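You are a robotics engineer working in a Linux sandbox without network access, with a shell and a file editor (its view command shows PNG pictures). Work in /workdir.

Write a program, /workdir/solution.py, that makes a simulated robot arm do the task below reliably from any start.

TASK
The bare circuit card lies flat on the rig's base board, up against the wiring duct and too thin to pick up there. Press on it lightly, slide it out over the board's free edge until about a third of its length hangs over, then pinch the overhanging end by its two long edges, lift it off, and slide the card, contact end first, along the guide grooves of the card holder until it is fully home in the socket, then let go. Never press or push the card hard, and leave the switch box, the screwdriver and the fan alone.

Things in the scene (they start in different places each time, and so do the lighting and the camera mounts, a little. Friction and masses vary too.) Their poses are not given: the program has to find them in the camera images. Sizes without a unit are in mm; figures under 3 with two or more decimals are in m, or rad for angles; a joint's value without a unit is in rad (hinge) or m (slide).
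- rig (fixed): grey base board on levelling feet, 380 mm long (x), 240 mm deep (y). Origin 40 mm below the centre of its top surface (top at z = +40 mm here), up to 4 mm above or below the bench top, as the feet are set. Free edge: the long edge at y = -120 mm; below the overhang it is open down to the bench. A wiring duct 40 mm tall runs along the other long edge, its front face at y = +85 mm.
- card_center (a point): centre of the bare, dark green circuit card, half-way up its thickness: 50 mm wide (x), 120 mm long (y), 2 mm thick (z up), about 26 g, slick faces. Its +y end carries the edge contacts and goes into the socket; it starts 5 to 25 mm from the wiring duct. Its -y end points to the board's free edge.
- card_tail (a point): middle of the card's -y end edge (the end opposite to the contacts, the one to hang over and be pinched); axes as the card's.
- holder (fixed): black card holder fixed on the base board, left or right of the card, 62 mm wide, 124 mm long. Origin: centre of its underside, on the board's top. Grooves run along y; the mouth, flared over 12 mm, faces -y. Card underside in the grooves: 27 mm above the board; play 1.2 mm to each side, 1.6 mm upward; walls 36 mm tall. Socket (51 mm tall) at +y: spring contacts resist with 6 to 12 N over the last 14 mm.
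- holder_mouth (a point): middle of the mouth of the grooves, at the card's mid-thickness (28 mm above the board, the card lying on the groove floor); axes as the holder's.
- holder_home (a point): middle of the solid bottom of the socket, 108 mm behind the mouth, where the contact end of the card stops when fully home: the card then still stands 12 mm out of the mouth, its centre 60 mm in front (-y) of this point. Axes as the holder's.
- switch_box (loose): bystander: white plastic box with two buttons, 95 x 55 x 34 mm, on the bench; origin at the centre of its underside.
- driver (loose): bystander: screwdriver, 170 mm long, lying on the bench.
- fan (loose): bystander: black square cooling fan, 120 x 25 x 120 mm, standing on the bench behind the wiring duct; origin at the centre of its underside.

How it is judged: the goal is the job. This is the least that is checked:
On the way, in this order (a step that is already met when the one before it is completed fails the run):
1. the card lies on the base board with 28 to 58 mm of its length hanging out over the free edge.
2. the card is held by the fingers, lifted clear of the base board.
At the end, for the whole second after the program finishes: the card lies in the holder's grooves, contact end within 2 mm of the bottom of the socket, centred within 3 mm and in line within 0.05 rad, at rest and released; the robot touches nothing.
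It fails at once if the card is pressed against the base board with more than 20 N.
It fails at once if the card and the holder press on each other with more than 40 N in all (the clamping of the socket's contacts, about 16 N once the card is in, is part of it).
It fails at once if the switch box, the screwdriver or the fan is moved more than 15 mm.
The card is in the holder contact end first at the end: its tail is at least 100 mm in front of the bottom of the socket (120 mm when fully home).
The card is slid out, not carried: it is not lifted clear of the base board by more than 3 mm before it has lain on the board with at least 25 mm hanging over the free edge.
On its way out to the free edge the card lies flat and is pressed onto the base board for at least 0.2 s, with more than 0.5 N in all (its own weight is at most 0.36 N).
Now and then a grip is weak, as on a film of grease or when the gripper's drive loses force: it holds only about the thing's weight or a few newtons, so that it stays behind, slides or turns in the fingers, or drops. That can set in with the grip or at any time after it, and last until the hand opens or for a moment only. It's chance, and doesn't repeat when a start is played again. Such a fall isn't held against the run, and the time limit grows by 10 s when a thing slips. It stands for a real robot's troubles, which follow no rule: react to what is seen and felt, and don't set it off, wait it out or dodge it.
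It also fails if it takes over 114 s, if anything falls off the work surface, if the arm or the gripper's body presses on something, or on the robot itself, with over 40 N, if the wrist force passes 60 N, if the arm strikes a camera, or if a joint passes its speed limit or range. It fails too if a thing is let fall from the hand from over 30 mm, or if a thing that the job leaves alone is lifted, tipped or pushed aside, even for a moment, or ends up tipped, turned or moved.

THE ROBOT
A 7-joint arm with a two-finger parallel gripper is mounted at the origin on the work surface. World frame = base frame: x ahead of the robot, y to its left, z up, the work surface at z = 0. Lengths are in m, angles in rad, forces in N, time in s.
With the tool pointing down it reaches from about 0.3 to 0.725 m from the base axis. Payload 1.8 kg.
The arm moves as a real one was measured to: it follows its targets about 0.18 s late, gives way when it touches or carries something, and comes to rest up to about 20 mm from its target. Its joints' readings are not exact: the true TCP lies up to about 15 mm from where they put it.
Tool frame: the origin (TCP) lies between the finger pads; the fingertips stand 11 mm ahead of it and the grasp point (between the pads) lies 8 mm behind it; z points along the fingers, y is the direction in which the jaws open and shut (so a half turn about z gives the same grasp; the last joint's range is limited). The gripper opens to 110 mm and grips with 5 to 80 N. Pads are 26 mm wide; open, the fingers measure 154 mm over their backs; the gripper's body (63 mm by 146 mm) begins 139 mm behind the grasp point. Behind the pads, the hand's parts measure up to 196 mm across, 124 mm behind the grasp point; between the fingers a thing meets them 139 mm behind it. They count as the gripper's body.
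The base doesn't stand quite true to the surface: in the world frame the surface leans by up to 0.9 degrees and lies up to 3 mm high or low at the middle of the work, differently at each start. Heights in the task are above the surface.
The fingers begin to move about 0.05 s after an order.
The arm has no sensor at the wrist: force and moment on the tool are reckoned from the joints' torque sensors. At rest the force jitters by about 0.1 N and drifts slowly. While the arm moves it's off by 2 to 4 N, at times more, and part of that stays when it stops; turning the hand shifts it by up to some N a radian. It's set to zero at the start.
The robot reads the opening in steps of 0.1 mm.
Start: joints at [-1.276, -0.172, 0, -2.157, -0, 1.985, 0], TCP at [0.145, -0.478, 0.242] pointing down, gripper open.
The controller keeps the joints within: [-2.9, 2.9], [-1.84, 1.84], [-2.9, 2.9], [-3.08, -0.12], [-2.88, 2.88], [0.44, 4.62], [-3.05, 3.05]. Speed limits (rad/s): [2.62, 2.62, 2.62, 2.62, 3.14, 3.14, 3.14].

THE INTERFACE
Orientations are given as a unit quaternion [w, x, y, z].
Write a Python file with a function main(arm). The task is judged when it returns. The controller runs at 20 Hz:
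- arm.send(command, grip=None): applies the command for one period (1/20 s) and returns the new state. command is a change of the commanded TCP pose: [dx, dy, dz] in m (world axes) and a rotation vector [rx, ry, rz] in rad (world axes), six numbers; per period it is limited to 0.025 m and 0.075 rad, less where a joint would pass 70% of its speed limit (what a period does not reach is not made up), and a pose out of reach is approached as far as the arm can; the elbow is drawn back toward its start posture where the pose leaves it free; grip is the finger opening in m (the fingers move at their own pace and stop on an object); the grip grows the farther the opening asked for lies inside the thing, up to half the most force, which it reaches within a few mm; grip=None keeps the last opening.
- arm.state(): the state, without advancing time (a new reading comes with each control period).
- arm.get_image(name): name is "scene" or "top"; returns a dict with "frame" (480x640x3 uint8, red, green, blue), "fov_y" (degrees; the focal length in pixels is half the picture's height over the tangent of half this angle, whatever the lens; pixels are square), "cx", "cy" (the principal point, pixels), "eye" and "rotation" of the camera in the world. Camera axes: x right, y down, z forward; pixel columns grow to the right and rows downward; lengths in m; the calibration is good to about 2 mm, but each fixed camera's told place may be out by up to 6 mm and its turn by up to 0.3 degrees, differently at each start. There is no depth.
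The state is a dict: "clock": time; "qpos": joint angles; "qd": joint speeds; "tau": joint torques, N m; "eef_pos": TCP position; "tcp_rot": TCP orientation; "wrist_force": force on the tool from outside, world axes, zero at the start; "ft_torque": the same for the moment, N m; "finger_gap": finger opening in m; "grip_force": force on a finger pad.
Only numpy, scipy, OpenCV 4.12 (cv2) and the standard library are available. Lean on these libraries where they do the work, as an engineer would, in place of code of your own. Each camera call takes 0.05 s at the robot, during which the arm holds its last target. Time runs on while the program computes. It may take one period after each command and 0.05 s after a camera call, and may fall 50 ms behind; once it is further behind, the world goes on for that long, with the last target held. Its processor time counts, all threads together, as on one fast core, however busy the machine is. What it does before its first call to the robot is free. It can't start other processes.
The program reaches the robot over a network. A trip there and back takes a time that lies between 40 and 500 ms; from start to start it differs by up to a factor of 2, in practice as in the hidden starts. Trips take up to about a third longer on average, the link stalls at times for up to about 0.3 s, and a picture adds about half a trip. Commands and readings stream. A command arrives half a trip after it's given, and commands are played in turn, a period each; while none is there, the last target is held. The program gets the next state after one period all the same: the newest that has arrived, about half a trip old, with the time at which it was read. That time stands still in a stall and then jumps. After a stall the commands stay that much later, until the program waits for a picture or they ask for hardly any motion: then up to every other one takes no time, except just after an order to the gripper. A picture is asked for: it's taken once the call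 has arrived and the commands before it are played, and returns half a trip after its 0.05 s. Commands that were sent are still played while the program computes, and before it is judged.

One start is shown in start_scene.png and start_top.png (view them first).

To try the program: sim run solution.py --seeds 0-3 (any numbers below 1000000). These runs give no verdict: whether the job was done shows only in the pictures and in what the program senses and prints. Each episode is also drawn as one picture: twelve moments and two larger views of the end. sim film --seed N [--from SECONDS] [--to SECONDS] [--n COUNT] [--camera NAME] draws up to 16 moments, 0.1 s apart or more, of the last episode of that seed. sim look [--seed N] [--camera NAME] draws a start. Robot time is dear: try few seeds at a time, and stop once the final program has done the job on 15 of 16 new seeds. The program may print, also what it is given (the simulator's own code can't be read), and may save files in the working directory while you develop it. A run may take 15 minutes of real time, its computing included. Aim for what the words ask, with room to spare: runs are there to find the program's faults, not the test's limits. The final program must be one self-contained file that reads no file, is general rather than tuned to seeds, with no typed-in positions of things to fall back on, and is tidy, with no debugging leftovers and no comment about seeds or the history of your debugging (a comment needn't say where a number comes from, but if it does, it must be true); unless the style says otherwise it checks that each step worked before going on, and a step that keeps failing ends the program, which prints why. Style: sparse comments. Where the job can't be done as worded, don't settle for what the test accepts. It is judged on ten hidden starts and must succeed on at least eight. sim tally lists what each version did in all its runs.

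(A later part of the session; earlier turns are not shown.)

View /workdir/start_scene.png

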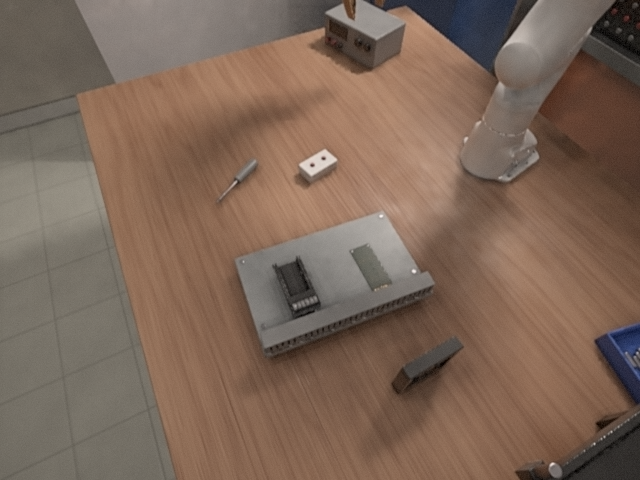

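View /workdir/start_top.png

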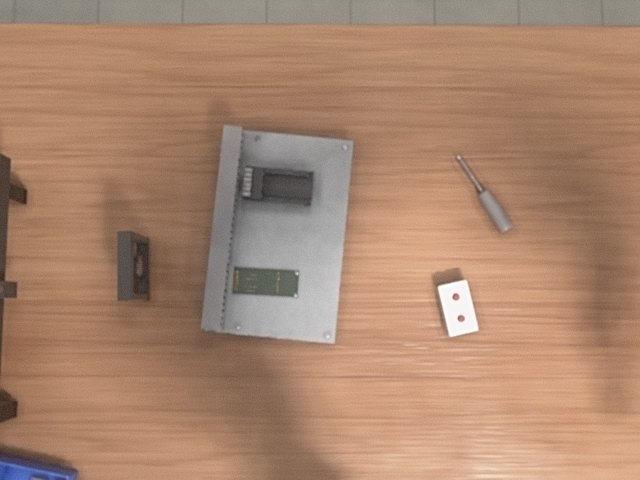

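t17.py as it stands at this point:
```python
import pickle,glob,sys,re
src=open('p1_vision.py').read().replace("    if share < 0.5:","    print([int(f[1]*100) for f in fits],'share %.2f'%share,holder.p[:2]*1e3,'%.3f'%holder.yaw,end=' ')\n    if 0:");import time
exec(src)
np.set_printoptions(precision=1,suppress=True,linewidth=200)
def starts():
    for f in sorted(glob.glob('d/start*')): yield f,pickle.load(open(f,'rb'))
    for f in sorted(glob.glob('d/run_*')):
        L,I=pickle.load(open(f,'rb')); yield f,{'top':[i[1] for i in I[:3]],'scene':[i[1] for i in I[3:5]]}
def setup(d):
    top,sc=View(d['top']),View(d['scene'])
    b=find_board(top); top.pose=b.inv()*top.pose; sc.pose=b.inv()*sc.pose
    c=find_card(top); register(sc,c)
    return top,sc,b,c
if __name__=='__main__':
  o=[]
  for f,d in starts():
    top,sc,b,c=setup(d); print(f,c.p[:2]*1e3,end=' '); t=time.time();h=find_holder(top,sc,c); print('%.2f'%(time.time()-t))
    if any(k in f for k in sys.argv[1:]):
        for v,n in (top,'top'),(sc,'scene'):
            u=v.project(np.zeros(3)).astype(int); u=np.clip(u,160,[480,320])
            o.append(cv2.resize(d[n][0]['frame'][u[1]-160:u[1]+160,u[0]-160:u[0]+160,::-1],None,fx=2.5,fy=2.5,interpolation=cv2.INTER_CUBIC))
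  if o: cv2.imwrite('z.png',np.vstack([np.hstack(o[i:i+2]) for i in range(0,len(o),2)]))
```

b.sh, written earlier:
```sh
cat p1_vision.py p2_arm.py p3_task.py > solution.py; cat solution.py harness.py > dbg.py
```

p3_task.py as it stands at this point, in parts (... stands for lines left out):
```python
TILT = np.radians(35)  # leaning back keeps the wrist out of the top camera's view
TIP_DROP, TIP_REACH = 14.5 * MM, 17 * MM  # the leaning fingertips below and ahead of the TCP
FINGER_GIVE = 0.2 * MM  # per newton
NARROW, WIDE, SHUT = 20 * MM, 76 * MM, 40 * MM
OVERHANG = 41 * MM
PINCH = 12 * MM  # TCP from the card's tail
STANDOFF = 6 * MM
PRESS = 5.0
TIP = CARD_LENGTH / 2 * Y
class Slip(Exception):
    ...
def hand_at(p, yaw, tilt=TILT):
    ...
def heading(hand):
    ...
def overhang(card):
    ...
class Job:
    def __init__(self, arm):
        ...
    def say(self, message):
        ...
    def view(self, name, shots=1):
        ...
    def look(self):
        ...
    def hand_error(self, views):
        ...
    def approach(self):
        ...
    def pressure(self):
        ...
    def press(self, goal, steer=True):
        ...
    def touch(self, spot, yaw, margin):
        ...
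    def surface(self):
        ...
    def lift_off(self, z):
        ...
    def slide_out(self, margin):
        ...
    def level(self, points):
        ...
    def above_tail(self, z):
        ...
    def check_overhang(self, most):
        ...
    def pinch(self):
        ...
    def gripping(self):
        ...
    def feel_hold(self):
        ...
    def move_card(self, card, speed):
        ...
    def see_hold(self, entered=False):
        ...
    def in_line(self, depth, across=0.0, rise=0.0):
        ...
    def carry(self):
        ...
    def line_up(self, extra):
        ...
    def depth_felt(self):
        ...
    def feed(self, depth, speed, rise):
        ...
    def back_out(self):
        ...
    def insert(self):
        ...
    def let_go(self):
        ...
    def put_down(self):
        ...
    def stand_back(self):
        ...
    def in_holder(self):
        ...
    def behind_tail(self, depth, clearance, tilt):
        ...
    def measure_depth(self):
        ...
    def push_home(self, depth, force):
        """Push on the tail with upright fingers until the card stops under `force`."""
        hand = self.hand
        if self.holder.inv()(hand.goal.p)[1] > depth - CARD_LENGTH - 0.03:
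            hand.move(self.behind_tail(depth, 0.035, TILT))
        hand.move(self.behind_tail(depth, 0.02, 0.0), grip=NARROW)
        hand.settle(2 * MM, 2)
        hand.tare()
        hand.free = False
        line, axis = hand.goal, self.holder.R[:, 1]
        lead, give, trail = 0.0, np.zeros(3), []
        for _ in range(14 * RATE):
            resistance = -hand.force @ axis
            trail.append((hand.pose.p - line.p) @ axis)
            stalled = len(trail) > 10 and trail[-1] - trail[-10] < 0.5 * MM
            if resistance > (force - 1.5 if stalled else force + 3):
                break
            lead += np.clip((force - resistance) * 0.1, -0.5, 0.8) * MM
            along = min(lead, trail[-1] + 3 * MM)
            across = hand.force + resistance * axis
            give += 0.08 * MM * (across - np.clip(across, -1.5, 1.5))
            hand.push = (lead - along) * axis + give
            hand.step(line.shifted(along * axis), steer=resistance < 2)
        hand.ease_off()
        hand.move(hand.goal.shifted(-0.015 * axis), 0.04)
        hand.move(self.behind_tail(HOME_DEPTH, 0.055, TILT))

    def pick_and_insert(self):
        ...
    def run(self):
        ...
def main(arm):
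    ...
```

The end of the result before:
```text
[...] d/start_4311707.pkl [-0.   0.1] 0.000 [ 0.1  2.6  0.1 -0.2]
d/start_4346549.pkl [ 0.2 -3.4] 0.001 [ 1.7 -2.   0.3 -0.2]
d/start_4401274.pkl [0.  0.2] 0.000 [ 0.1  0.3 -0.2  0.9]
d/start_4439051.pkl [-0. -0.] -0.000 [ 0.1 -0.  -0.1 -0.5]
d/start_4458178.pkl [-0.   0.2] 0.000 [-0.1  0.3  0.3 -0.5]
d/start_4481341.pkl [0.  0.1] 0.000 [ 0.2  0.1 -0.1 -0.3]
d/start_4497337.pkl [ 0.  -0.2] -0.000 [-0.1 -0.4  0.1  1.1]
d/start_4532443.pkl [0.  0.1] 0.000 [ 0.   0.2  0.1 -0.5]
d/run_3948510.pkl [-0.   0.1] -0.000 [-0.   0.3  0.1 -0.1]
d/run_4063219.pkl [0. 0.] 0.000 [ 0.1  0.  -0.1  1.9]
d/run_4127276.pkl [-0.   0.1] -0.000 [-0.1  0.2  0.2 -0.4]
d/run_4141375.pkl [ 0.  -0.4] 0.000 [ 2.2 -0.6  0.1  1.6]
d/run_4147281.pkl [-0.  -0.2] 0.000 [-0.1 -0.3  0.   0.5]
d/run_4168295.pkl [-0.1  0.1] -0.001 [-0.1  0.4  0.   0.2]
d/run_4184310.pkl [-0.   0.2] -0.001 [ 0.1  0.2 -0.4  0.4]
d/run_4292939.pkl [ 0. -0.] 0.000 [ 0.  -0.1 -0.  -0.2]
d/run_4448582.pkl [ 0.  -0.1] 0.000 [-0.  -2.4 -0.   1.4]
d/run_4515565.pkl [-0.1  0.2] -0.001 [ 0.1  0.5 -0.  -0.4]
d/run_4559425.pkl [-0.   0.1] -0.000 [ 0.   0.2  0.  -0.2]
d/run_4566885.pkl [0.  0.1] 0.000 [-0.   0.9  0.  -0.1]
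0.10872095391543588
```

```bash
cd /workdir; sed -i '/Edge(top, top.light, (-22, 123.3, 50)/d' p1_vision.py; sh b.sh; sim run solution.py --seeds 300-305 2>&1 | grep -v drawn
```

```text
seed 300: ran (58.75 s, 0.12 s of it while the program computed)
  peaks (forces smoothed over 0.04 s; joint_speed as a share of its limit): {'wrist_N': 14.13, 'joint_speed': 0.34}
  printed:
     26.3 s: the card hangs over by 39 mm
     45.4 s: the card is 81.0 mm into the holder
     57.4 s: the card is 107.7 mm into the holder
    The card is home.
seed 301: ran (90.35 s, 0.12 s of it while the program computed)
  peaks (forces smoothed over 0.04 s; joint_speed as a share of its limit): {'wrist_N': 17.84, 'joint_speed': 0.27}
  printed:
     26.4 s: the card hangs over by 43 mm
     32.4 s: the card has turned in the fingers
     40.7 s: the card hangs over by 41 mm
     64.1 s: the card is 84.9 mm into the holder
     76.3 s: the card is 103.7 mm into the holder
     88.9 s: the card is 74.2 mm into the holder
    Stopped: the card does not go fully home
seed 302: ran (78.63 s, 0.14 s of it while the program computed)
  peaks (forces smoothed over 0.04 s; joint_speed as a share of its limit): {'wrist_N': 14.68, 'joint_speed': 0.24}
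  printed:
     27.8 s: the card hangs over by 41 mm
     33.2 s: the grip is weak
     39.2 s: the card hangs over by 53 mm
     62.5 s: the card is 83.5 mm into the holder
     77.2 s: the card is 107.8 mm into the holder
    The card is home.
seed 303: ran (61.52 s, 0.13 s of it while the program computed)
  peaks (forces smoothed over 0.04 s; joint_speed as a share of its limit): {'wrist_N': 14.8, 'joint_speed': 0.35}
  printed:
     24.7 s: the card hangs over by 38 mm
     47.2 s: the card is 82.2 mm into the holder
     60.1 s: the card is 107.6 mm into the holder
    The card is home.
seed 304: ran (61.27 s, 0.28 s of it while the program computed)
  peaks (forces smoothed over 0.04 s; joint_speed as a share of its limit): {'wrist_N': 16.64, 'joint_speed': 0.23}
  printed:
     26.1 s: the card hangs over by 40 mm
     44.8 s: the card is 81.4 mm into the holder
     59.9 s: the card is 107.7 mm into the holder
    The card is home.
seed 305: ran (66.48 s, 0.18 s of it while the program computed)
  peaks (forces smoothed over 0.04 s; joint_speed as a share of its limit): {'wrist_N': 15.73, 'joint_speed': 0.33}
  printed:
     27.9 s: the card hangs over by 42 mm
     52.8 s: the card is 82.0 mm into the holder
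     65.0 s: the card is 108.2 mm into the holder
    The card is home.
6 run
```

```bash
cd /workdir; ls -t pics | head -8; sim film --seed 301 --from 62 --to 90 --n 16 --camera top
```

```text
film_71_305.png
film_71_304.png
film_71_303.png
film_71_302.png
film_71_301.png
film_71_300.png
film_39_109.png
film_39_107.png
picture: /workdir/pics/part_1_301.png
```

View /workdir/pics/film_71_301.png

View /workdir/pics/part_1_301.png

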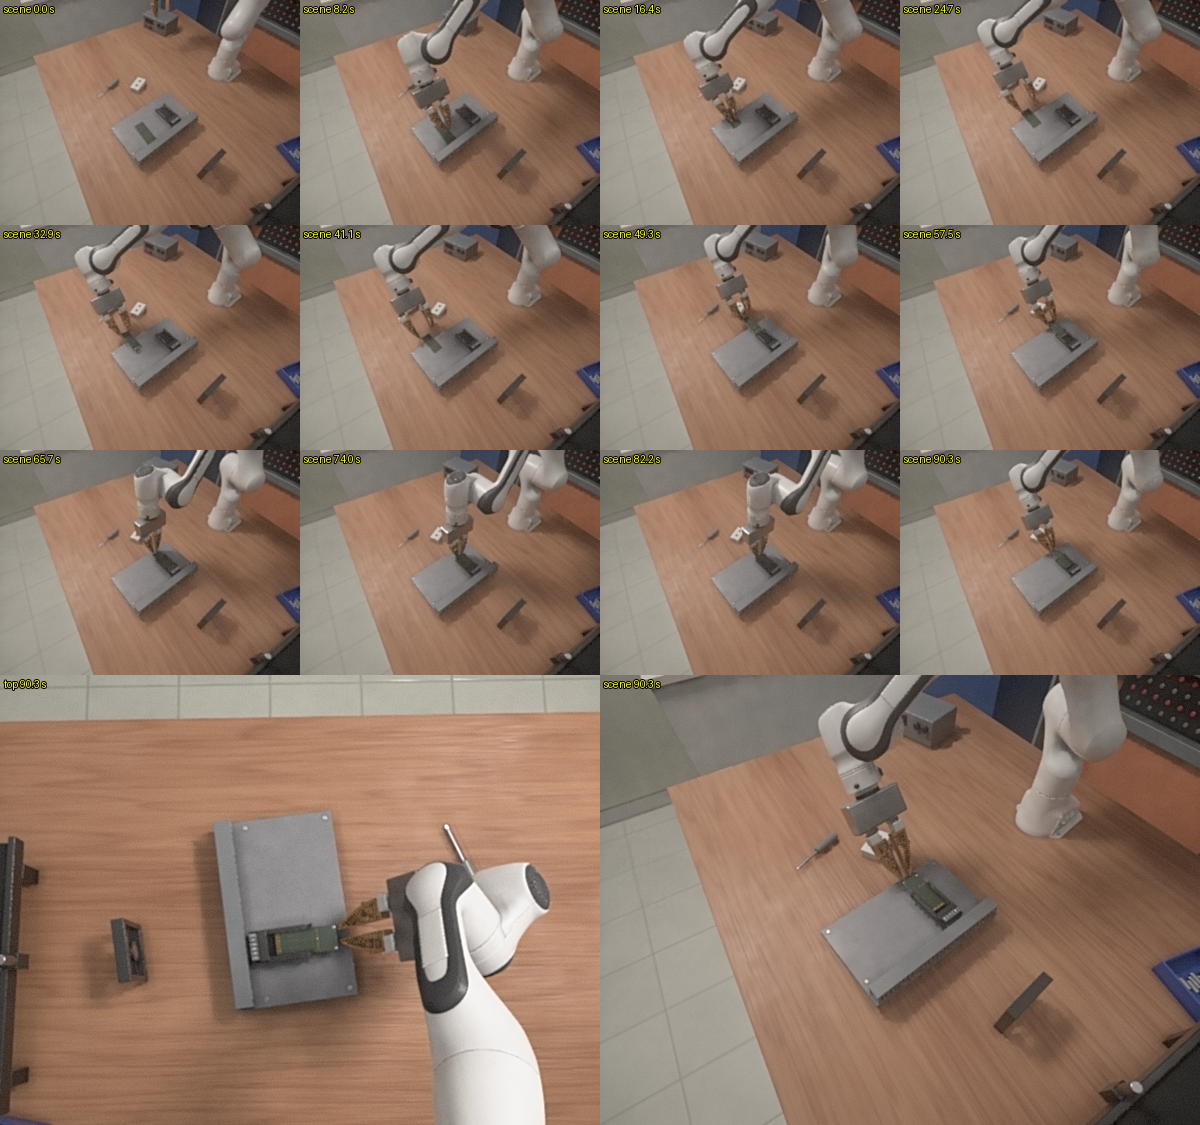

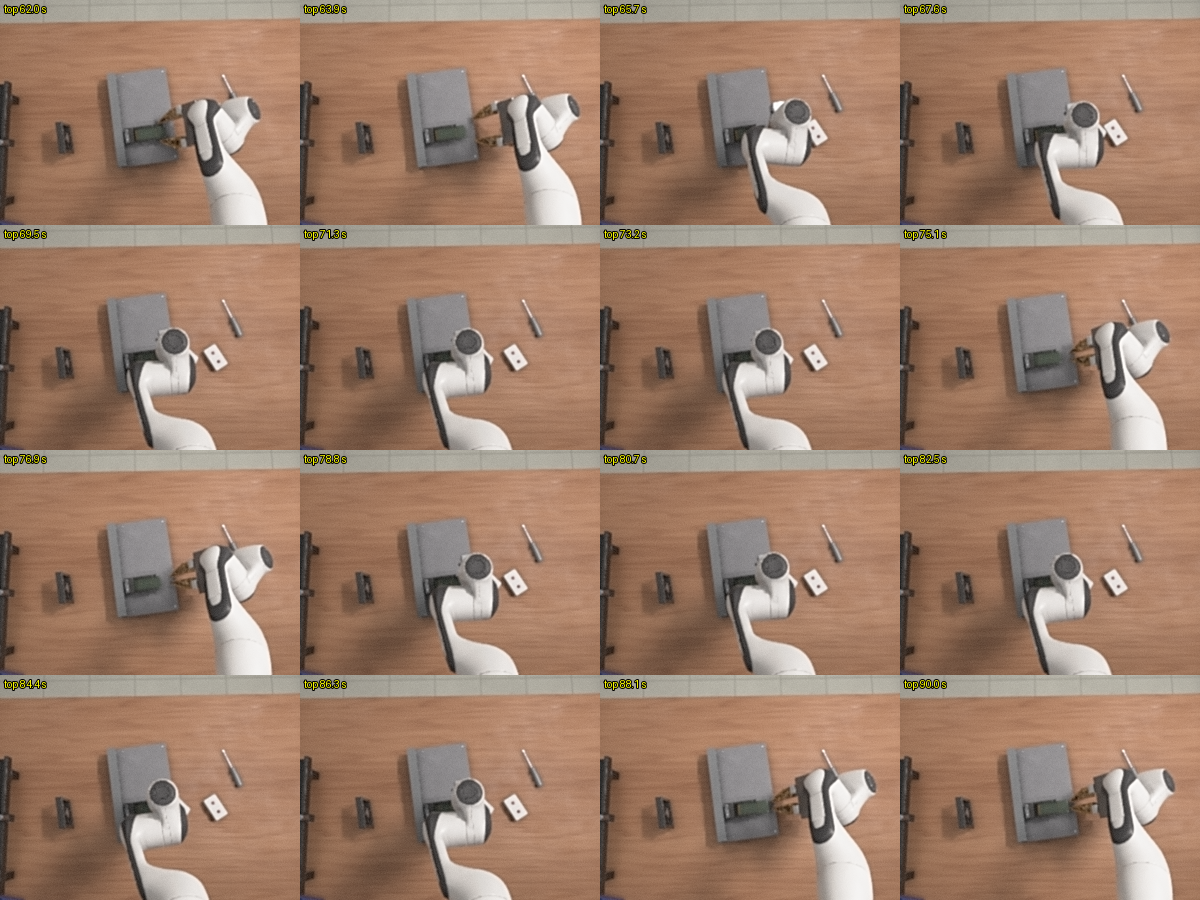

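```bash
cd /workdir; sim film --seed 301 --from 67 --to 88 --n 16 --camera scene; cat show.py; sim run dbg.py --seeds 301 | grep -v drawn
```

```text
picture: /workdir/pics/part_2_301.png
import pickle,sys
from p1_vision import *
np.set_printoptions(precision=1,suppress=True,linewidth=200,formatter={'float':lambda x:'%6.1f'%x})
L,I=pickle.load(open('d/run_%s.pkl'%sys.argv[1],'rb')); t0,t1,n=map(float,sys.argv[2:5])
for i,(tag,s,bp,bR,gp,gR,push,lead,zero) in enumerate(L):
    if t0<=s['clock']<=t1 and i%n==0:
        print('%5.1f %-8s'%(s['clock'],tag[:8]),(s['eef_pos']-bp)@bR*1e3,(s['eef_pos']-gp)@bR*1e3,rotvec_of(from_quat(s['tcp_rot'])@gR.T)@bR*1e3,s['wrist_force']@bR-zero,'%.1f %.1f p%.1f'%(s['finger_gap']*1e3,s['grip_force'],np.linalg.norm(push)*1e3))
seed 301: ran (59.7 s, 0.25 s of it while the program computed)
  peaks (forces smoothed over 0.04 s; joint_speed as a share of its limit): {'wrist_N': 15.12, 'joint_speed': 0.27}
  printed:
        find_fingers [-6.  -1.   0.5]
        find_fingers [ 3.  -0.5  2. ]
        track_card [ 3.5 -2.1  0. ]
     26.3 s: the card hangs over by 44 mm
        track_card [2.1 0.1 0. ]
        contacts_offset [ 0.  -0.2 -2.6]
        track_card [1.3 0.8 0. ]
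        contacts_offset [ 0.  -0.3  1. ]
        contacts_offset [ 0.  -0.   0.3]
     46.4 s: the card is 80.9 mm into the holder
     58.2 s: the card is 107.7 mm into the holder
    The card is home.
    log 4276615
1 run
```

View /workdir/pics/part_2_301.png

```bash
cd /workdir; python3 show.py 4276615 46 59 4; python3 t17.py | grep 4276615
```

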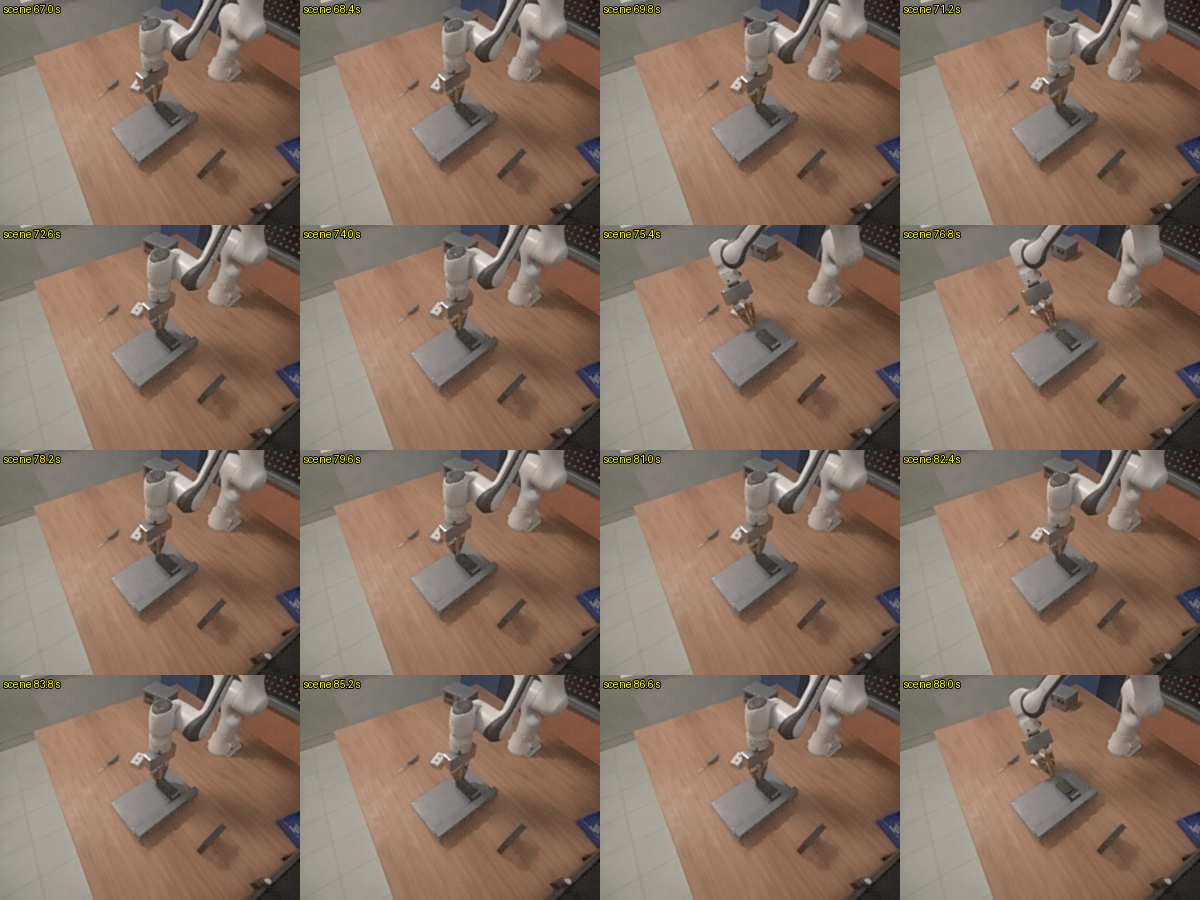

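```text
 46.5 push_hom [ -74.5 -126.4   33.0] [  -1.2   -0.8    1.6] [   8.1   -2.5   -1.2] [  -1.3   -0.2   -0.2] 76.0 0.0 p0.0
 46.6 push_hom [ -74.5 -126.5   33.0] [  -1.3   -2.5    1.9] [  59.7   -3.0   -0.2] [  -1.4   -0.1   -0.2] 74.4 0.0 p0.0
 46.9 push_hom [ -73.9 -127.1   32.4] [  -0.8   -6.2    1.8] [ 148.8   -3.9    2.1] [  -1.9    0.3    0.3] 23.0 0.0 p0.0
 47.0 push_hom [ -70.7 -129.6   28.5] [   2.4  -12.6   -1.4] [ 227.5   -0.5   -0.2] [  -1.8   -0.4    0.2] 20.0 0.0 p0.0
 47.2 push_hom [ -68.5 -126.7   26.3] [   4.5  -13.8   -2.7] [ 262.8    5.5    1.2] [  -1.8   -1.4   -0.8] 20.0 0.0 p0.0
 47.5 push_hom [ -67.5 -121.1   26.7] [   5.4  -11.8   -1.7] [ 251.9   10.6    2.1] [  -0.9   -2.2   -0.7] 20.0 0.0 p0.0
 47.6 push_hom [ -68.5 -115.1   27.3] [   4.4   -8.2   -0.7] [ 195.3   13.2    0.9] [  -1.5   -1.4   -1.0] 20.0 0.0 p0.0
 47.8 push_hom [ -70.4 -110.4   27.5] [   2.4   -4.3   -0.3] [ 113.8   12.8   -1.2] [  -1.8    0.0   -1.2] 20.0 0.0 p0.0
 48.0 push_hom [ -72.3 -105.9   27.6] [   0.6    0.1   -0.2] [  25.4    8.3   -3.7] [  -2.0   -0.6   -0.9] 20.0 0.0 p0.0
 48.2 push_hom [ -73.0 -102.8   27.9] [  -0.2    3.2    0.1] [  -2.9    1.4   -3.4] [  -2.3   -1.1   -0.0] 20.0 0.0 p0.0
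 48.5 push_hom [ -73.4 -103.9   28.2] [  -0.5    2.2    0.4] [  -5.1   -4.8   -5.2] [  -2.3   -1.5    0.4] 20.0 0.0 p0.0
 48.7 push_hom [ -73.7 -105.9   28.2] [  -0.9    0.2    0.4] [  -6.2   -6.2   -8.7] [  -1.9   -1.6    0.4] 20.0 0.0 p0.0
 48.9 push_hom [ -74.7 -107.1   28.2] [  -1.9   -2.6    0.4] [  -2.6   -2.5   -3.3] [  -0.1    0.3    0.0] 20.0 0.0 p0.0
 49.0 push_hom [ -76.0 -107.4   28.9] [  -3.2   -3.0    1.1] [  -0.5    5.5   -1.2] [  -0.1    0.3    0.5] 20.0 0.0 p3.2
 49.2 push_hom [ -75.7 -105.9   28.9] [  -2.9   -2.3    1.1] [  -0.7    6.0    2.0] [  -0.2    0.3    0.1] 20.0 0.0 p5.5
 49.5 push_hom [ -74.9 -101.7   28.9] [  -2.1   -1.9    1.1] [  -1.5    5.4   10.5] [  -0.2    0.4   -0.7] 20.0 0.0 p5.0
 49.7 push_hom [ -70.8  -99.0   28.8] [   1.9   -2.2    1.0] [  -3.0   -5.0   14.7] [  -0.3    0.1   -0.2] 20.0 0.0 p5.2
 49.9 push_hom [ -70.2  -95.9   28.3] [   2.5   -2.0    0.5] [  -3.4   -5.4    9.9] [  -0.7   -0.1    0.4] 20.0 0.0 p5.4
 50.1 push_hom [ -71.4  -92.6   27.2] [   1.3   -2.0   -0.6] [  -3.5   -2.7    9.3] [   0.0   -0.2   -0.1] 20.0 0.0 p5.3
 50.2 push_hom [ -72.8  -89.5   26.5] [  -0.1   -2.2   -1.3] [  -3.7   -0.5    9.2] [  -0.3    0.1   -1.0] 20.0 0.0 p5.2
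 50.5 push_hom [ -73.3  -86.3   28.0] [  -0.6   -2.0    0.2] [  -4.7   -2.4    9.4] [  -0.3    0.2   -1.7] 20.0 0.0 p5.5
 50.6 push_hom [ -73.5  -82.3   28.5] [  -0.8   -1.9    0.7] [  -1.7   -3.3    8.0] [  -0.0   -0.1   -0.2] 20.0 0.0 p4.8
 50.9 push_hom [ -73.4  -79.2   28.5] [  -0.7   -2.5    0.7] [  -0.6   -3.1    6.9] [   0.3   -0.9   -0.1] 20.0 0.8 p4.2
 51.0 push_hom [ -73.2  -78.9   28.5] [  -0.6   -2.9    0.7] [  -1.1   -3.3    5.0] [   0.1   -1.7   -0.2] 20.0 1.0 p6.8
 51.2 push_hom [ -73.1  -78.5   28.6] [  -0.4   -2.9    0.8] [  -1.7   -3.4    3.4] [   0.1   -3.2   -0.4] 20.0 1.7 p9.5
 51.5 push_hom [ -73.1  -78.0   28.6] [  -0.4   -2.9    0.8] [  -2.2   -3.3    1.7] [  -0.2   -4.7    0.0] 20.0 2.4 p12.3
 51.6 push_hom [ -73.0  -77.4   28.6] [  -0.4   -2.7    0.8] [  -2.5   -3.3    0.2] [  -0.7   -5.4    0.2] 20.0 2.7 p15.1
 51.9 push_hom [ -72.9  -75.3   28.6] [  -0.2   -2.5    0.8] [  -2.8   -3.2   -0.3] [  -0.9   -4.5    0.8] 20.0 1.9 p16.4
 52.0 push_hom [ -72.5  -69.7   28.6] [   0.2   -2.3    0.8] [  -4.1   -3.2    1.9] [  -0.2   -7.0    0.1] 20.0 4.2 p14.1
 52.2 push_hom [ -72.3  -69.8   28.6] [   0.3   -3.0    0.8] [  -5.0   -3.4    0.1] [  -0.2   -6.1    0.2] 20.0 3.1 p16.7
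 52.5 push_hom [ -72.3  -69.6   28.6] [   0.3   -3.0    0.8] [  -5.7   -3.3   -1.4] [  -0.2   -7.4    0.2] 20.0 3.9 p19.8
 52.7 push_hom [ -72.3  -69.4   28.6] [   0.3   -2.9    0.8] [  -8.7   -3.1   -2.0] [  -0.1   -8.8    0.4] 20.0 4.6 p22.8
 52.9 push_hom [ -72.2  -69.2   28.7] [   0.4   -2.9    0.9] [ -11.7   -3.2   -2.5] [  -0.1  -10.0    0.1] 20.0 5.1 p25.6
 53.0 push_hom [ -72.0  -69.0   28.8] [   0.6   -2.9    1.0] [ -14.5   -3.4   -2.8] [  -0.3  -11.1    0.1] 20.0 5.6 p27.8
 53.2 push_hom [ -71.9  -68.9   28.9] [   0.7   -3.0    1.1] [ -17.3   -3.4   -3.1] [  -0.3  -12.4    0.2] 20.0 6.1 p29.5
 53.5 push_hom [ -71.8  -68.7   29.0] [   0.8   -3.0    1.2] [ -19.7   -3.5   -3.3] [  -0.3  -13.1    0.2] 20.0 6.5 p30.9
 53.6 push_hom [ -71.7  -68.6   29.0] [   0.9   -3.0    1.2] [ -21.6   -3.6   -3.5] [  -0.5  -13.8    0.1] 20.0 6.8 p32.0
 53.8 push_hom [ -71.6  -68.5   29.0] [   1.0   -3.0    1.2] [ -23.0   -3.7   -3.7] [  -0.6  -14.3   -0.2] 20.0 7.0 p32.9
 54.0 push_hom [ -71.6  -68.5   29.1] [   1.1   -3.0    1.3] [ -24.3   -3.7   -3.8] [  -0.5  -14.8   -0.0] 20.0 7.3 p33.6
 54.2 push_hom [ -71.6  -68.4   29.1] [   1.1   -3.0    1.3] [ -25.3   -3.7   -3.9] [  -0.4  -15.1   -0.1] 20.0 7.4 p31.8
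 54.4 push_hom [ -71.5  -68.4   29.1] [   1.1   -2.9    1.3] [ -26.0   -3.8   -4.1] [  -0.3  -15.5   -0.0] 20.0 7.5 p23.3
 54.7 push_hom [ -71.5  -68.7   29.1] [   1.1   -3.2    1.3] [ -26.5   -3.7   -4.6] [  -0.2  -13.1    0.2] 20.0 6.3 p14.8
 54.9 push_hom [ -71.5  -69.1   29.1] [   1.1   -3.7    1.3] [ -26.7   -3.7   -5.3] [   0.1   -9.4    0.0] 20.0 4.6 p6.4
 55.0 push_hom [ -71.6  -69.6   29.1] [   1.0   -3.4    1.3] [ -26.8   -3.7   -6.3] [   0.3   -5.4    0.1] 20.0 2.7 p0.0
 55.2 push_hom [ -71.7  -70.1   29.0] [   1.0    7.6    1.2] [ -25.2   -3.6   -9.8] [   0.0   -2.7    0.3] 20.0 1.4 p0.0
 55.5 push_hom [ -71.8  -70.4   28.8] [   0.9   10.4    1.0] [ -23.2   -3.3  -14.7] [  -0.3   -1.5    0.3] 20.0 0.9 p0.0
 55.7 push_hom [ -72.4  -74.3   28.3] [   0.3    9.1    0.5] [ -57.0   -2.7   -0.9] [  -1.1   -0.5    0.6] 20.0 0.0 p0.0
 55.9 push_hom [ -73.1  -79.4   27.7] [  -0.3    9.0   -0.1] [-139.4   -1.8    0.4] [  -0.2   -1.0    0.3] 20.0 0.0 p0.0
 56.0 push_hom [ -75.2  -78.8   27.6] [  -2.4   15.8   -0.2] [-211.8    4.6    1.8] [  -0.6   -0.6   -0.4] 20.0 0.0 p0.0
 56.3 push_hom [ -77.8  -83.6   28.8] [  -5.0   17.8    1.0] [-248.2   12.9    2.3] [   0.4    0.2   -1.3] 20.0 0.0 p0.0
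 56.5 push_hom [ -79.2  -91.2   29.3] [  -6.4   16.2    1.5] [-253.0   16.2    2.1] [  -0.7    0.2   -1.5] 20.0 0.0 p0.0
 56.6 push_hom [ -79.5  -98.7   29.3] [  -6.7   13.1    1.5] [-210.9   16.0    2.8] [  -1.2    1.2   -0.6] 20.0 0.0 p0.0
 56.8 push_hom [ -78.4 -105.5   28.5] [  -5.6    8.3    0.7] [-138.5   12.9    3.2] [  -0.3    2.4   -1.0] 20.0 0.0 p0.0
 57.1 measure_ [ -76.4 -112.8   26.7] [  -3.5    1.1   -1.1] [ -45.9    7.9    3.0] [  -0.5    1.9   -0.5] 20.0 0.0 p0.0
 57.2 measure_ [ -73.6 -117.0   25.0] [  -0.8   -3.1   -2.8] [  -2.1    2.2    2.7] [  -0.7    1.7    0.2] 20.0 0.0 p0.0
d/run_4276615.pkl [71.5 11.5] [29, 86, 89, 89, 89, 89, 89, 89, 35] share 0.89 [-72.5 -46.9] -0.005 0.25
```

```bash
cd /workdir; python3 - <<'E'
import cv2,numpy as np
a=cv2.imread('pics/film_71_301.png'); p=cv2.imread('pics/part_2_301.png')
r=lambda im,k:cv2.resize(im,None,fx=k,fy=k,interpolation=cv2.INTER_CUBIC)
top=np.hstack([r(a[880:1000,240:400],5),r(a[820:940,830:990],5)])
o=[r(p[225*i+80:225*i+130,300*j+135:300*j+185],4) for i in range(4) for j in range(4)]
cv2.imwrite('z.png',np.vstack([top,np.hstack(o[:8]),np.hstack(o[8:])]))
E
for i in 4184310 4448582 4141375 4515565 4292939; do echo $i; python3 show.py $i 0 200 1 | grep push_hom | awk '{print}' | python3 -c "
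import sys,re
R=[[float(x) for x in re.findall(r'-?\d+\.\d',l)] for l in sys.stdin]
for f in 2,5,8,11,14:
    r=next((r for r in R if -r[11]>f),None)
    if r: print('  ',f,r[1:4],r[10:13],r[14])
"; done
```

View /workdir/z.png

```text
4184310
   2 [-78.6, -134.0, 25.5] [0.6, -2.1, 0.1] 0.0
   5 [-80.7, -81.3, 27.5] [0.3, -5.1, -0.5] 2.1
   8 [-81.1, -79.2, 27.4] [0.2, -8.1, -0.0] 3.6
   11 [-81.2, -72.2, 27.5] [0.2, -11.1, 0.8] 5.2
   14 [-81.0, -71.6, 27.6] [0.2, -14.1, 2.1] 6.9
4448582
   2 [70.3, -86.0, 26.6] [1.3, -2.5, 0.2] 0.9
   5 [70.2, -85.1, 26.7] [1.4, -5.5, 0.7] 2.3
   8 [69.6, -76.4, 26.8] [1.2, -8.3, -0.0] 3.6
   11 [69.7, -75.9, 26.9] [0.6, -11.2, 0.7] 5.1
   14 [69.9, -75.4, 27.3] [1.2, -14.1, -0.3] 6.5
4141375
   2 [-86.8, -84.7, 27.8] [0.2, -2.1, 0.5] 0.8
   5 [-86.3, -84.0, 27.6] [-0.8, -5.1, 1.7] 2.0
   8 [-86.1, -83.3, 27.7] [-0.2, -8.1, 2.1] 3.4
   11 [-86.2, -74.2, 27.6] [0.8, -11.7, 4.0] 7.7
   14 [-86.1, -74.0, 28.0] [0.4, -14.1, 2.4] 7.2
4515565
   2 [-89.9, -74.4, 27.3] [-0.1, -2.4, 1.7] 1.3
   5 [-90.3, -73.3, 27.4] [-0.2, -5.2, 1.2] 2.8
   8 [-91.5, -64.9, 28.7] [0.4, -8.1, 0.6] 4.1
   11 [-91.4, -64.5, 28.1] [0.6, -11.2, 0.8] 5.6
   14 [-91.2, -64.1, 27.8] [0.8, -14.1, 1.0] 6.8
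4292939
   2 [66.3, -96.0, 26.6] [0.4, -2.1, -1.1] 0.1
   5 [66.7, -81.0, 26.7] [0.7, -5.5, -1.6] 1.9
   8 [66.8, -78.9, 26.8] [0.6, -8.1, -0.6] 3.4
   11 [66.9, -68.1, 27.0] [1.0, -11.6, -0.8] 10.4
   14 [67.0, -67.5, 27.1] [0.9, -14.1, -0.1] 11.0
```

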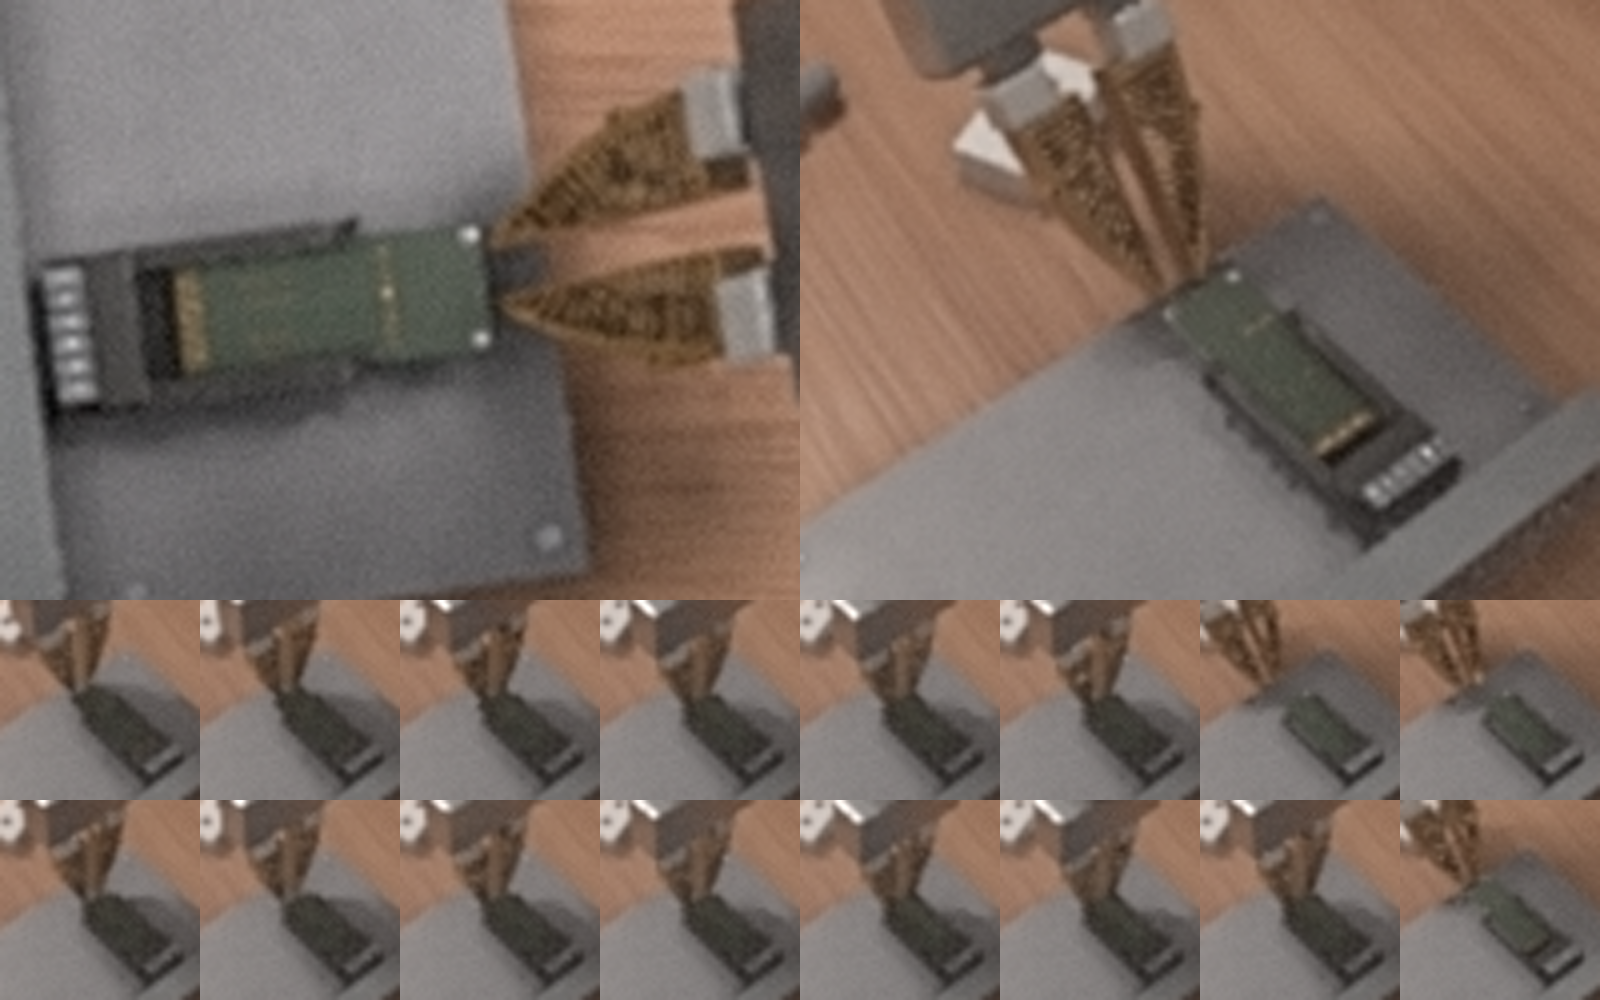

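```bash
cd /workdir; python3 show.py 4292939 0 200 3 | grep push_hom | tail -42; for f in d/run_*; do i=${f:6:7}; python3 show.py $i 0 200 1 | grep push_hom | python3 -c "
import sys,re
R=[[float(x) for x in re.findall(r'-?\d+\.\d',l)] for l in sys.stdin]
if R:
  r=min(R,key=lambda r:r[11]); print('$i',r[1:4],r[10:13],r[14],'max pad',max(r[14] for r in R),'max pull',max(r[11] for r in R))
"; done
```

```text
 75.3 push_hom [  66.8  -78.9   26.8] [  -0.7   -2.9   -1.0] [ -10.9   -1.0   -0.5] [   0.6   -8.1   -0.6] 20.0 3.4 p19.8
 75.5 push_hom [  66.8  -78.2   26.8] [  -0.7   -2.6   -1.0] [ -12.9   -1.1   -0.8] [   0.6   -8.4   -0.5] 20.0 3.5 p21.7
 75.6 push_hom [  66.8  -76.9   26.9] [  -0.7   -2.5   -0.9] [ -14.1   -1.1   -0.9] [   0.7   -8.6   -0.4] 20.0 3.7 p22.9
 75.7 push_hom [  66.8  -75.1   26.9] [  -0.7   -2.1   -0.9] [ -15.2   -1.2   -0.8] [   0.3   -7.2   -0.1] 20.0 2.8 p23.9
 75.9 push_hom [  66.8  -70.4   26.9] [  -0.9   -1.9   -0.9] [ -16.1   -1.3    0.5] [   1.0   -8.8   -0.1] 20.0 4.2 p21.8
 76.0 push_hom [  66.8  -70.4   26.9] [  -1.0   -3.0   -0.9] [ -17.6   -1.4   -0.4] [   0.9   -8.7    0.0] 20.0 3.8 p23.1
 76.2 push_hom [  66.8  -70.1   26.9] [  -1.0   -2.8   -0.9] [ -18.1   -1.4   -1.2] [   1.0   -9.5    0.2] 20.0 4.2 p25.2
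 76.3 push_hom [  66.9  -69.7   26.9] [  -1.0   -2.8   -0.9] [ -20.4   -1.5   -1.6] [   1.0   -9.9    0.3] 20.0 4.5 p26.9
 76.5 push_hom [  66.9  -69.3   27.0] [  -1.0   -2.8   -0.8] [ -23.1   -1.7   -1.9] [   1.2  -10.7    0.4] 20.0 4.8 p28.4
 76.6 push_hom [  66.9  -68.1   27.0] [  -1.0   -2.9   -0.8] [ -26.1   -1.8   -1.7] [   0.9  -11.5   -1.0] 20.0 10.5 p28.8
 76.8 push_hom [  66.9  -68.1   27.0] [  -1.0   -2.9   -0.8] [ -27.5   -1.9   -2.7] [   0.9  -11.7   -0.6] 20.0 10.5 p30.2
 76.9 push_hom [  66.9  -68.0   27.0] [  -1.0   -2.9   -0.8] [ -28.9   -2.0   -3.1] [   0.9  -12.4   -0.6] 20.0 10.6 p31.5
 77.1 push_hom [  66.9  -67.9   27.0] [  -1.0   -2.9   -0.8] [ -31.0   -2.0   -3.3] [   1.0  -12.8   -0.4] 20.0 10.7 p32.6
 77.2 push_hom [  66.9  -67.8   27.0] [  -1.0   -2.9   -0.8] [ -32.7   -2.1   -3.4] [   0.9  -13.1   -0.2] 20.0 10.7 p33.6
 77.4 push_hom [  66.9  -67.7   27.1] [  -1.0   -2.9   -0.7] [ -34.4   -2.2   -3.6] [   1.1  -13.3   -0.1] 20.0 10.8 p34.5
 77.5 push_hom [  67.0  -67.6   27.1] [  -1.0   -2.9   -0.7] [ -36.0   -2.3   -3.7] [   0.8  -13.5   -0.1] 20.0 10.9 p35.4
 77.7 push_hom [  67.0  -67.5   27.1] [  -0.9   -2.9   -0.7] [ -37.2   -2.4   -3.8] [   0.9  -14.1   -0.1] 20.0 11.0 p36.2
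 77.8 push_hom [  67.0  -67.5   27.1] [  -1.0   -3.0   -0.7] [ -38.4   -2.5   -3.9] [   0.9  -14.2   -0.2] 20.0 11.0 p36.8
 78.0 push_hom [  67.0  -67.4   27.1] [  -0.9   -2.9   -0.7] [ -39.5   -2.5   -4.0] [   0.9  -14.6   -0.1] 20.0 11.1 p37.4
 78.2 push_hom [  67.0  -67.4   27.1] [  -0.9   -3.0   -0.7] [ -40.6   -2.6   -4.1] [   0.9  -14.6   -0.0] 20.0 11.1 p38.0
 78.3 push_hom [  67.0  -67.3   27.2] [  -0.9   -2.9   -0.6] [ -41.4   -2.7   -4.2] [   0.9  -14.8   -0.3] 20.0 11.2 p38.5
 78.5 push_hom [  67.0  -67.3   27.2] [  -0.9   -3.0   -0.6] [ -42.2   -2.7   -4.3] [   1.0  -14.9   -0.3] 20.0 11.2 p39.0
 78.6 push_hom [  67.0  -67.3   27.2] [  -0.9   -3.0   -0.6] [ -42.8   -2.8   -4.4] [   1.1  -14.9   -0.3] 20.0 11.3 p39.4
 78.7 push_hom [  67.0  -67.2   27.2] [  -0.9   -2.9   -0.6] [ -43.5   -2.8   -4.4] [   1.0  -15.2   -0.3] 20.0 11.3 p37.4
 78.9 push_hom [  67.0  -67.2   27.2] [  -0.9   -2.9   -0.6] [ -44.1   -2.8   -4.4] [   0.9  -15.3   -0.4] 20.0 11.4 p30.8
 79.0 push_hom [  67.0  -67.3   27.2] [  -0.9   -3.0   -0.6] [ -44.7   -2.9   -4.6] [   0.9  -14.5   -0.2] 20.0 11.3 p24.2
 79.2 push_hom [  67.0  -67.7   27.2] [  -0.9   -3.3   -0.6] [ -44.9   -2.9   -5.0] [   0.9  -12.0   -0.3] 20.0 10.9 p17.6
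 79.3 push_hom [  67.1  -68.0   27.2] [  -0.9   -3.7   -0.6] [ -45.2   -2.9   -5.5] [   0.8   -9.6   -0.2] 20.0 10.5 p11.0
 79.5 push_hom [  67.1  -68.4   27.2] [  -0.9   -4.1   -0.6] [ -45.5   -2.9   -6.0] [   0.6   -7.5   -0.2] 20.0 10.1 p4.4
 79.6 push_hom [  67.0  -68.9   27.2] [  -0.9   -4.0   -0.6] [ -44.6   -2.8   -7.7] [   0.9   -5.4   -0.2] 20.0 9.7 p0.0
 79.8 push_hom [  67.0  -69.4   27.2] [  -0.6    2.4   -0.6] [ -39.4   -2.6  -14.3] [   0.8   -2.8    0.0] 20.0 9.3 p0.0
 80.0 push_hom [  66.9  -69.6   27.1] [  -0.4    9.1   -0.7] [ -32.6   -2.2  -20.3] [   0.3   -1.4   -0.3] 20.0 8.9 p0.0
 80.1 push_hom [  66.9  -70.1   27.0] [  -0.4    9.6   -0.8] [ -25.0   -1.3  -11.5] [   1.0    1.3   -0.6] 20.0 8.5 p0.0
 80.2 push_hom [  66.9  -70.9   27.0] [  -0.3   11.0   -0.8] [ -39.4    0.5   -3.7] [   1.2    3.9   -1.8] 20.0 7.5 p0.0
 80.4 push_hom [  66.9  -70.9   26.9] [  -0.1   14.8   -0.9] [ -87.9    2.9   -1.6] [   1.6    3.9   -1.8] 20.0 7.5 p0.0
 80.5 push_hom [  66.9  -70.9   26.9] [   0.1   19.8   -0.9] [-146.5    5.9    0.1] [   1.3    4.2   -2.4] 20.0 7.6 p0.0
 80.7 push_hom [  66.7  -71.5   26.2] [   0.1   25.1   -1.6] [-189.1    8.7    1.4] [   1.7    6.4   -2.9] 20.0 6.9 p0.0
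 80.8 push_hom [  66.0  -80.7   26.3] [  -0.3   22.2   -1.5] [-226.2    7.9    2.6] [   0.4    1.4    0.4] 20.0 0.0 p0.0
 81.0 push_hom [  62.0  -95.9   28.0] [  -4.0   12.9    0.2] [-241.8   10.6    0.3] [   0.4    1.3    0.3] 20.0 0.0 p0.0
 81.1 push_hom [  55.6 -104.7   29.3] [ -10.2    9.1    1.5] [-242.1   20.3    0.4] [  -0.9    1.0    1.0] 20.0 0.0 p0.0
 81.3 push_hom [  55.6 -110.1   29.4] [ -10.1    7.5    1.6] [-200.2   26.9    3.2] [   0.0    1.4    1.2] 20.0 0.0 p0.0
 81.5 push_hom [  58.0 -114.5   27.2] [  -7.5    5.2   -0.6] [-148.9   24.9    4.4] [   0.7    1.1    0.9] 20.0 0.0 p0.0
3948510 [-89.7, -62.8, 27.5] [-0.6, -15.9, 1.8] 7.5 max pad 7.5 max pull 2.4
4063219 [93.5, -66.9, 27.8] [0.3, -15.6, -0.0] 7.2 max pad 7.2 max pull 2.9
4127276 [-94.1, -70.0, 26.8] [0.0, -15.3, 1.4] 7.6 max pad 7.6 max pull 1.5
4141375 [-86.1, -73.8, 28.1] [-0.1, -15.3, 1.7] 7.8 max pad 7.8 max pull 3.0
4147281 [-83.4, -64.0, 26.6] [-1.5, -21.6, 5.8] 11.6 max pad 11.6 max pull 2.1
4168295 [69.5, -63.2, 27.9] [0.6, -15.3, 2.0] 7.9 max pad 8.0 max pull 3.6
4184310 [-80.9, -71.4, 27.7] [-0.1, -15.4, 2.0] 7.6 max pad 7.6 max pull 0.9
4276615 [-71.5, -68.4, 29.1] [-0.3, -15.6, 0.0] 7.6 max pad 7.6 max pull 2.4
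4292939 [67.0, -67.2, 27.2] [0.9, -15.4, -0.3] 11.4 max pad 11.4 max pull 6.5
4448582 [69.9, -75.2, 27.5] [1.4, -15.2, -0.6] 6.9 max pad 7.0 max pull 3.6
4515565 [-91.1, -63.9, 27.8] [0.6, -15.2, 1.4] 7.4 max pad 7.4 max pull 2.2
4559425 [-84.9, -75.1, 27.6] [0.2, -15.2, -1.5] 7.1 max pad 7.1 max pull 1.5
4566885 [90.7, -79.1, 26.9] [0.3, -15.3, 0.6] 8.4 max pad 8.5 max pull 2.6
```

```bash
cd /workdir; python3 - <<'E'
s=open('p3_task.py').read()
a="""        hand.move(hand.goal.shifted(-0.015 * axis), 0.04)
"""
b="""        # The thin tail can lodge in a pad's edge, so the fingers leave it sideways.
        hand.wait(0.7, grip=WIDE, steer=False)
        hand.move(hand.goal.shifted(-0.022 * axis), 0.04)
        hand.wait(0.4)
"""
assert a in s
open('p3_task.py','w').write(s.replace(a,b))
E
sh b.sh; sim run dbg.py --seeds 108,110 | grep -v drawn
```

```text
seed 108: ran (65.27 s, 0.17 s of it while the program computed)
  peaks (forces smoothed over 0.04 s; joint_speed as a share of its limit): {'wrist_N': 15.65, 'joint_speed': 0.33}
  printed:
        find_fingers [-4.5  3.5 -9. ]
        find_fingers [ 0.  -0.5 -3.5]
        track_card [1.5 3.5 0. ]
     27.8 s: the card hangs over by 37 mm
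        track_card [-0.2  0.1  0. ]
        contacts_offset [ 0.  -0.4 -0.7]
        track_card [0.7 0.7 0. ]
        contacts_offset [0.  0.1 0.1]
        track_card [ 0.1 -0.3  0. ]
        contacts_offset [ 0.  -0.1 -0.7]
        contacts_offset [ 0.  -0.1 -0.5]
     49.0 s: the card is 81.1 mm into the holder
     63.8 s: the card is 107.4 mm into the holder
    The card is home.
    log 4187674
seed 110: ran (61.76 s, 0.27 s of it while the program computed)
  peaks (forces smoothed over 0.04 s; joint_speed as a share of its limit): {'wrist_N': 15.07, 'joint_speed': 0.23}
  printed:
        find_fingers [-16.5   6.    4. ]
        find_fingers [1.5 0.  3. ]
        track_card [1.8 0.5 0. ]
     23.8 s: the card hangs over by 40 mm
        track_card [-0.5  0.1  0. ]
        contacts_offset [ 0.  -0.5 -4.2]
        track_card [-0.9  1.3  0. ]
        contacts_offset [ 0.  -1.  -3.3]
        track_card [-0.4  0.9  0. ]
        contacts_offset [ 0.  -0.5 -2.9]
        contacts_offset [ 0.  -0.4 -3. ]
     45.2 s: the card is 82.7 mm into the holder
     60.3 s: the card is 108.0 mm into the holder
    The card is home.
    log 4039968
2 run
```

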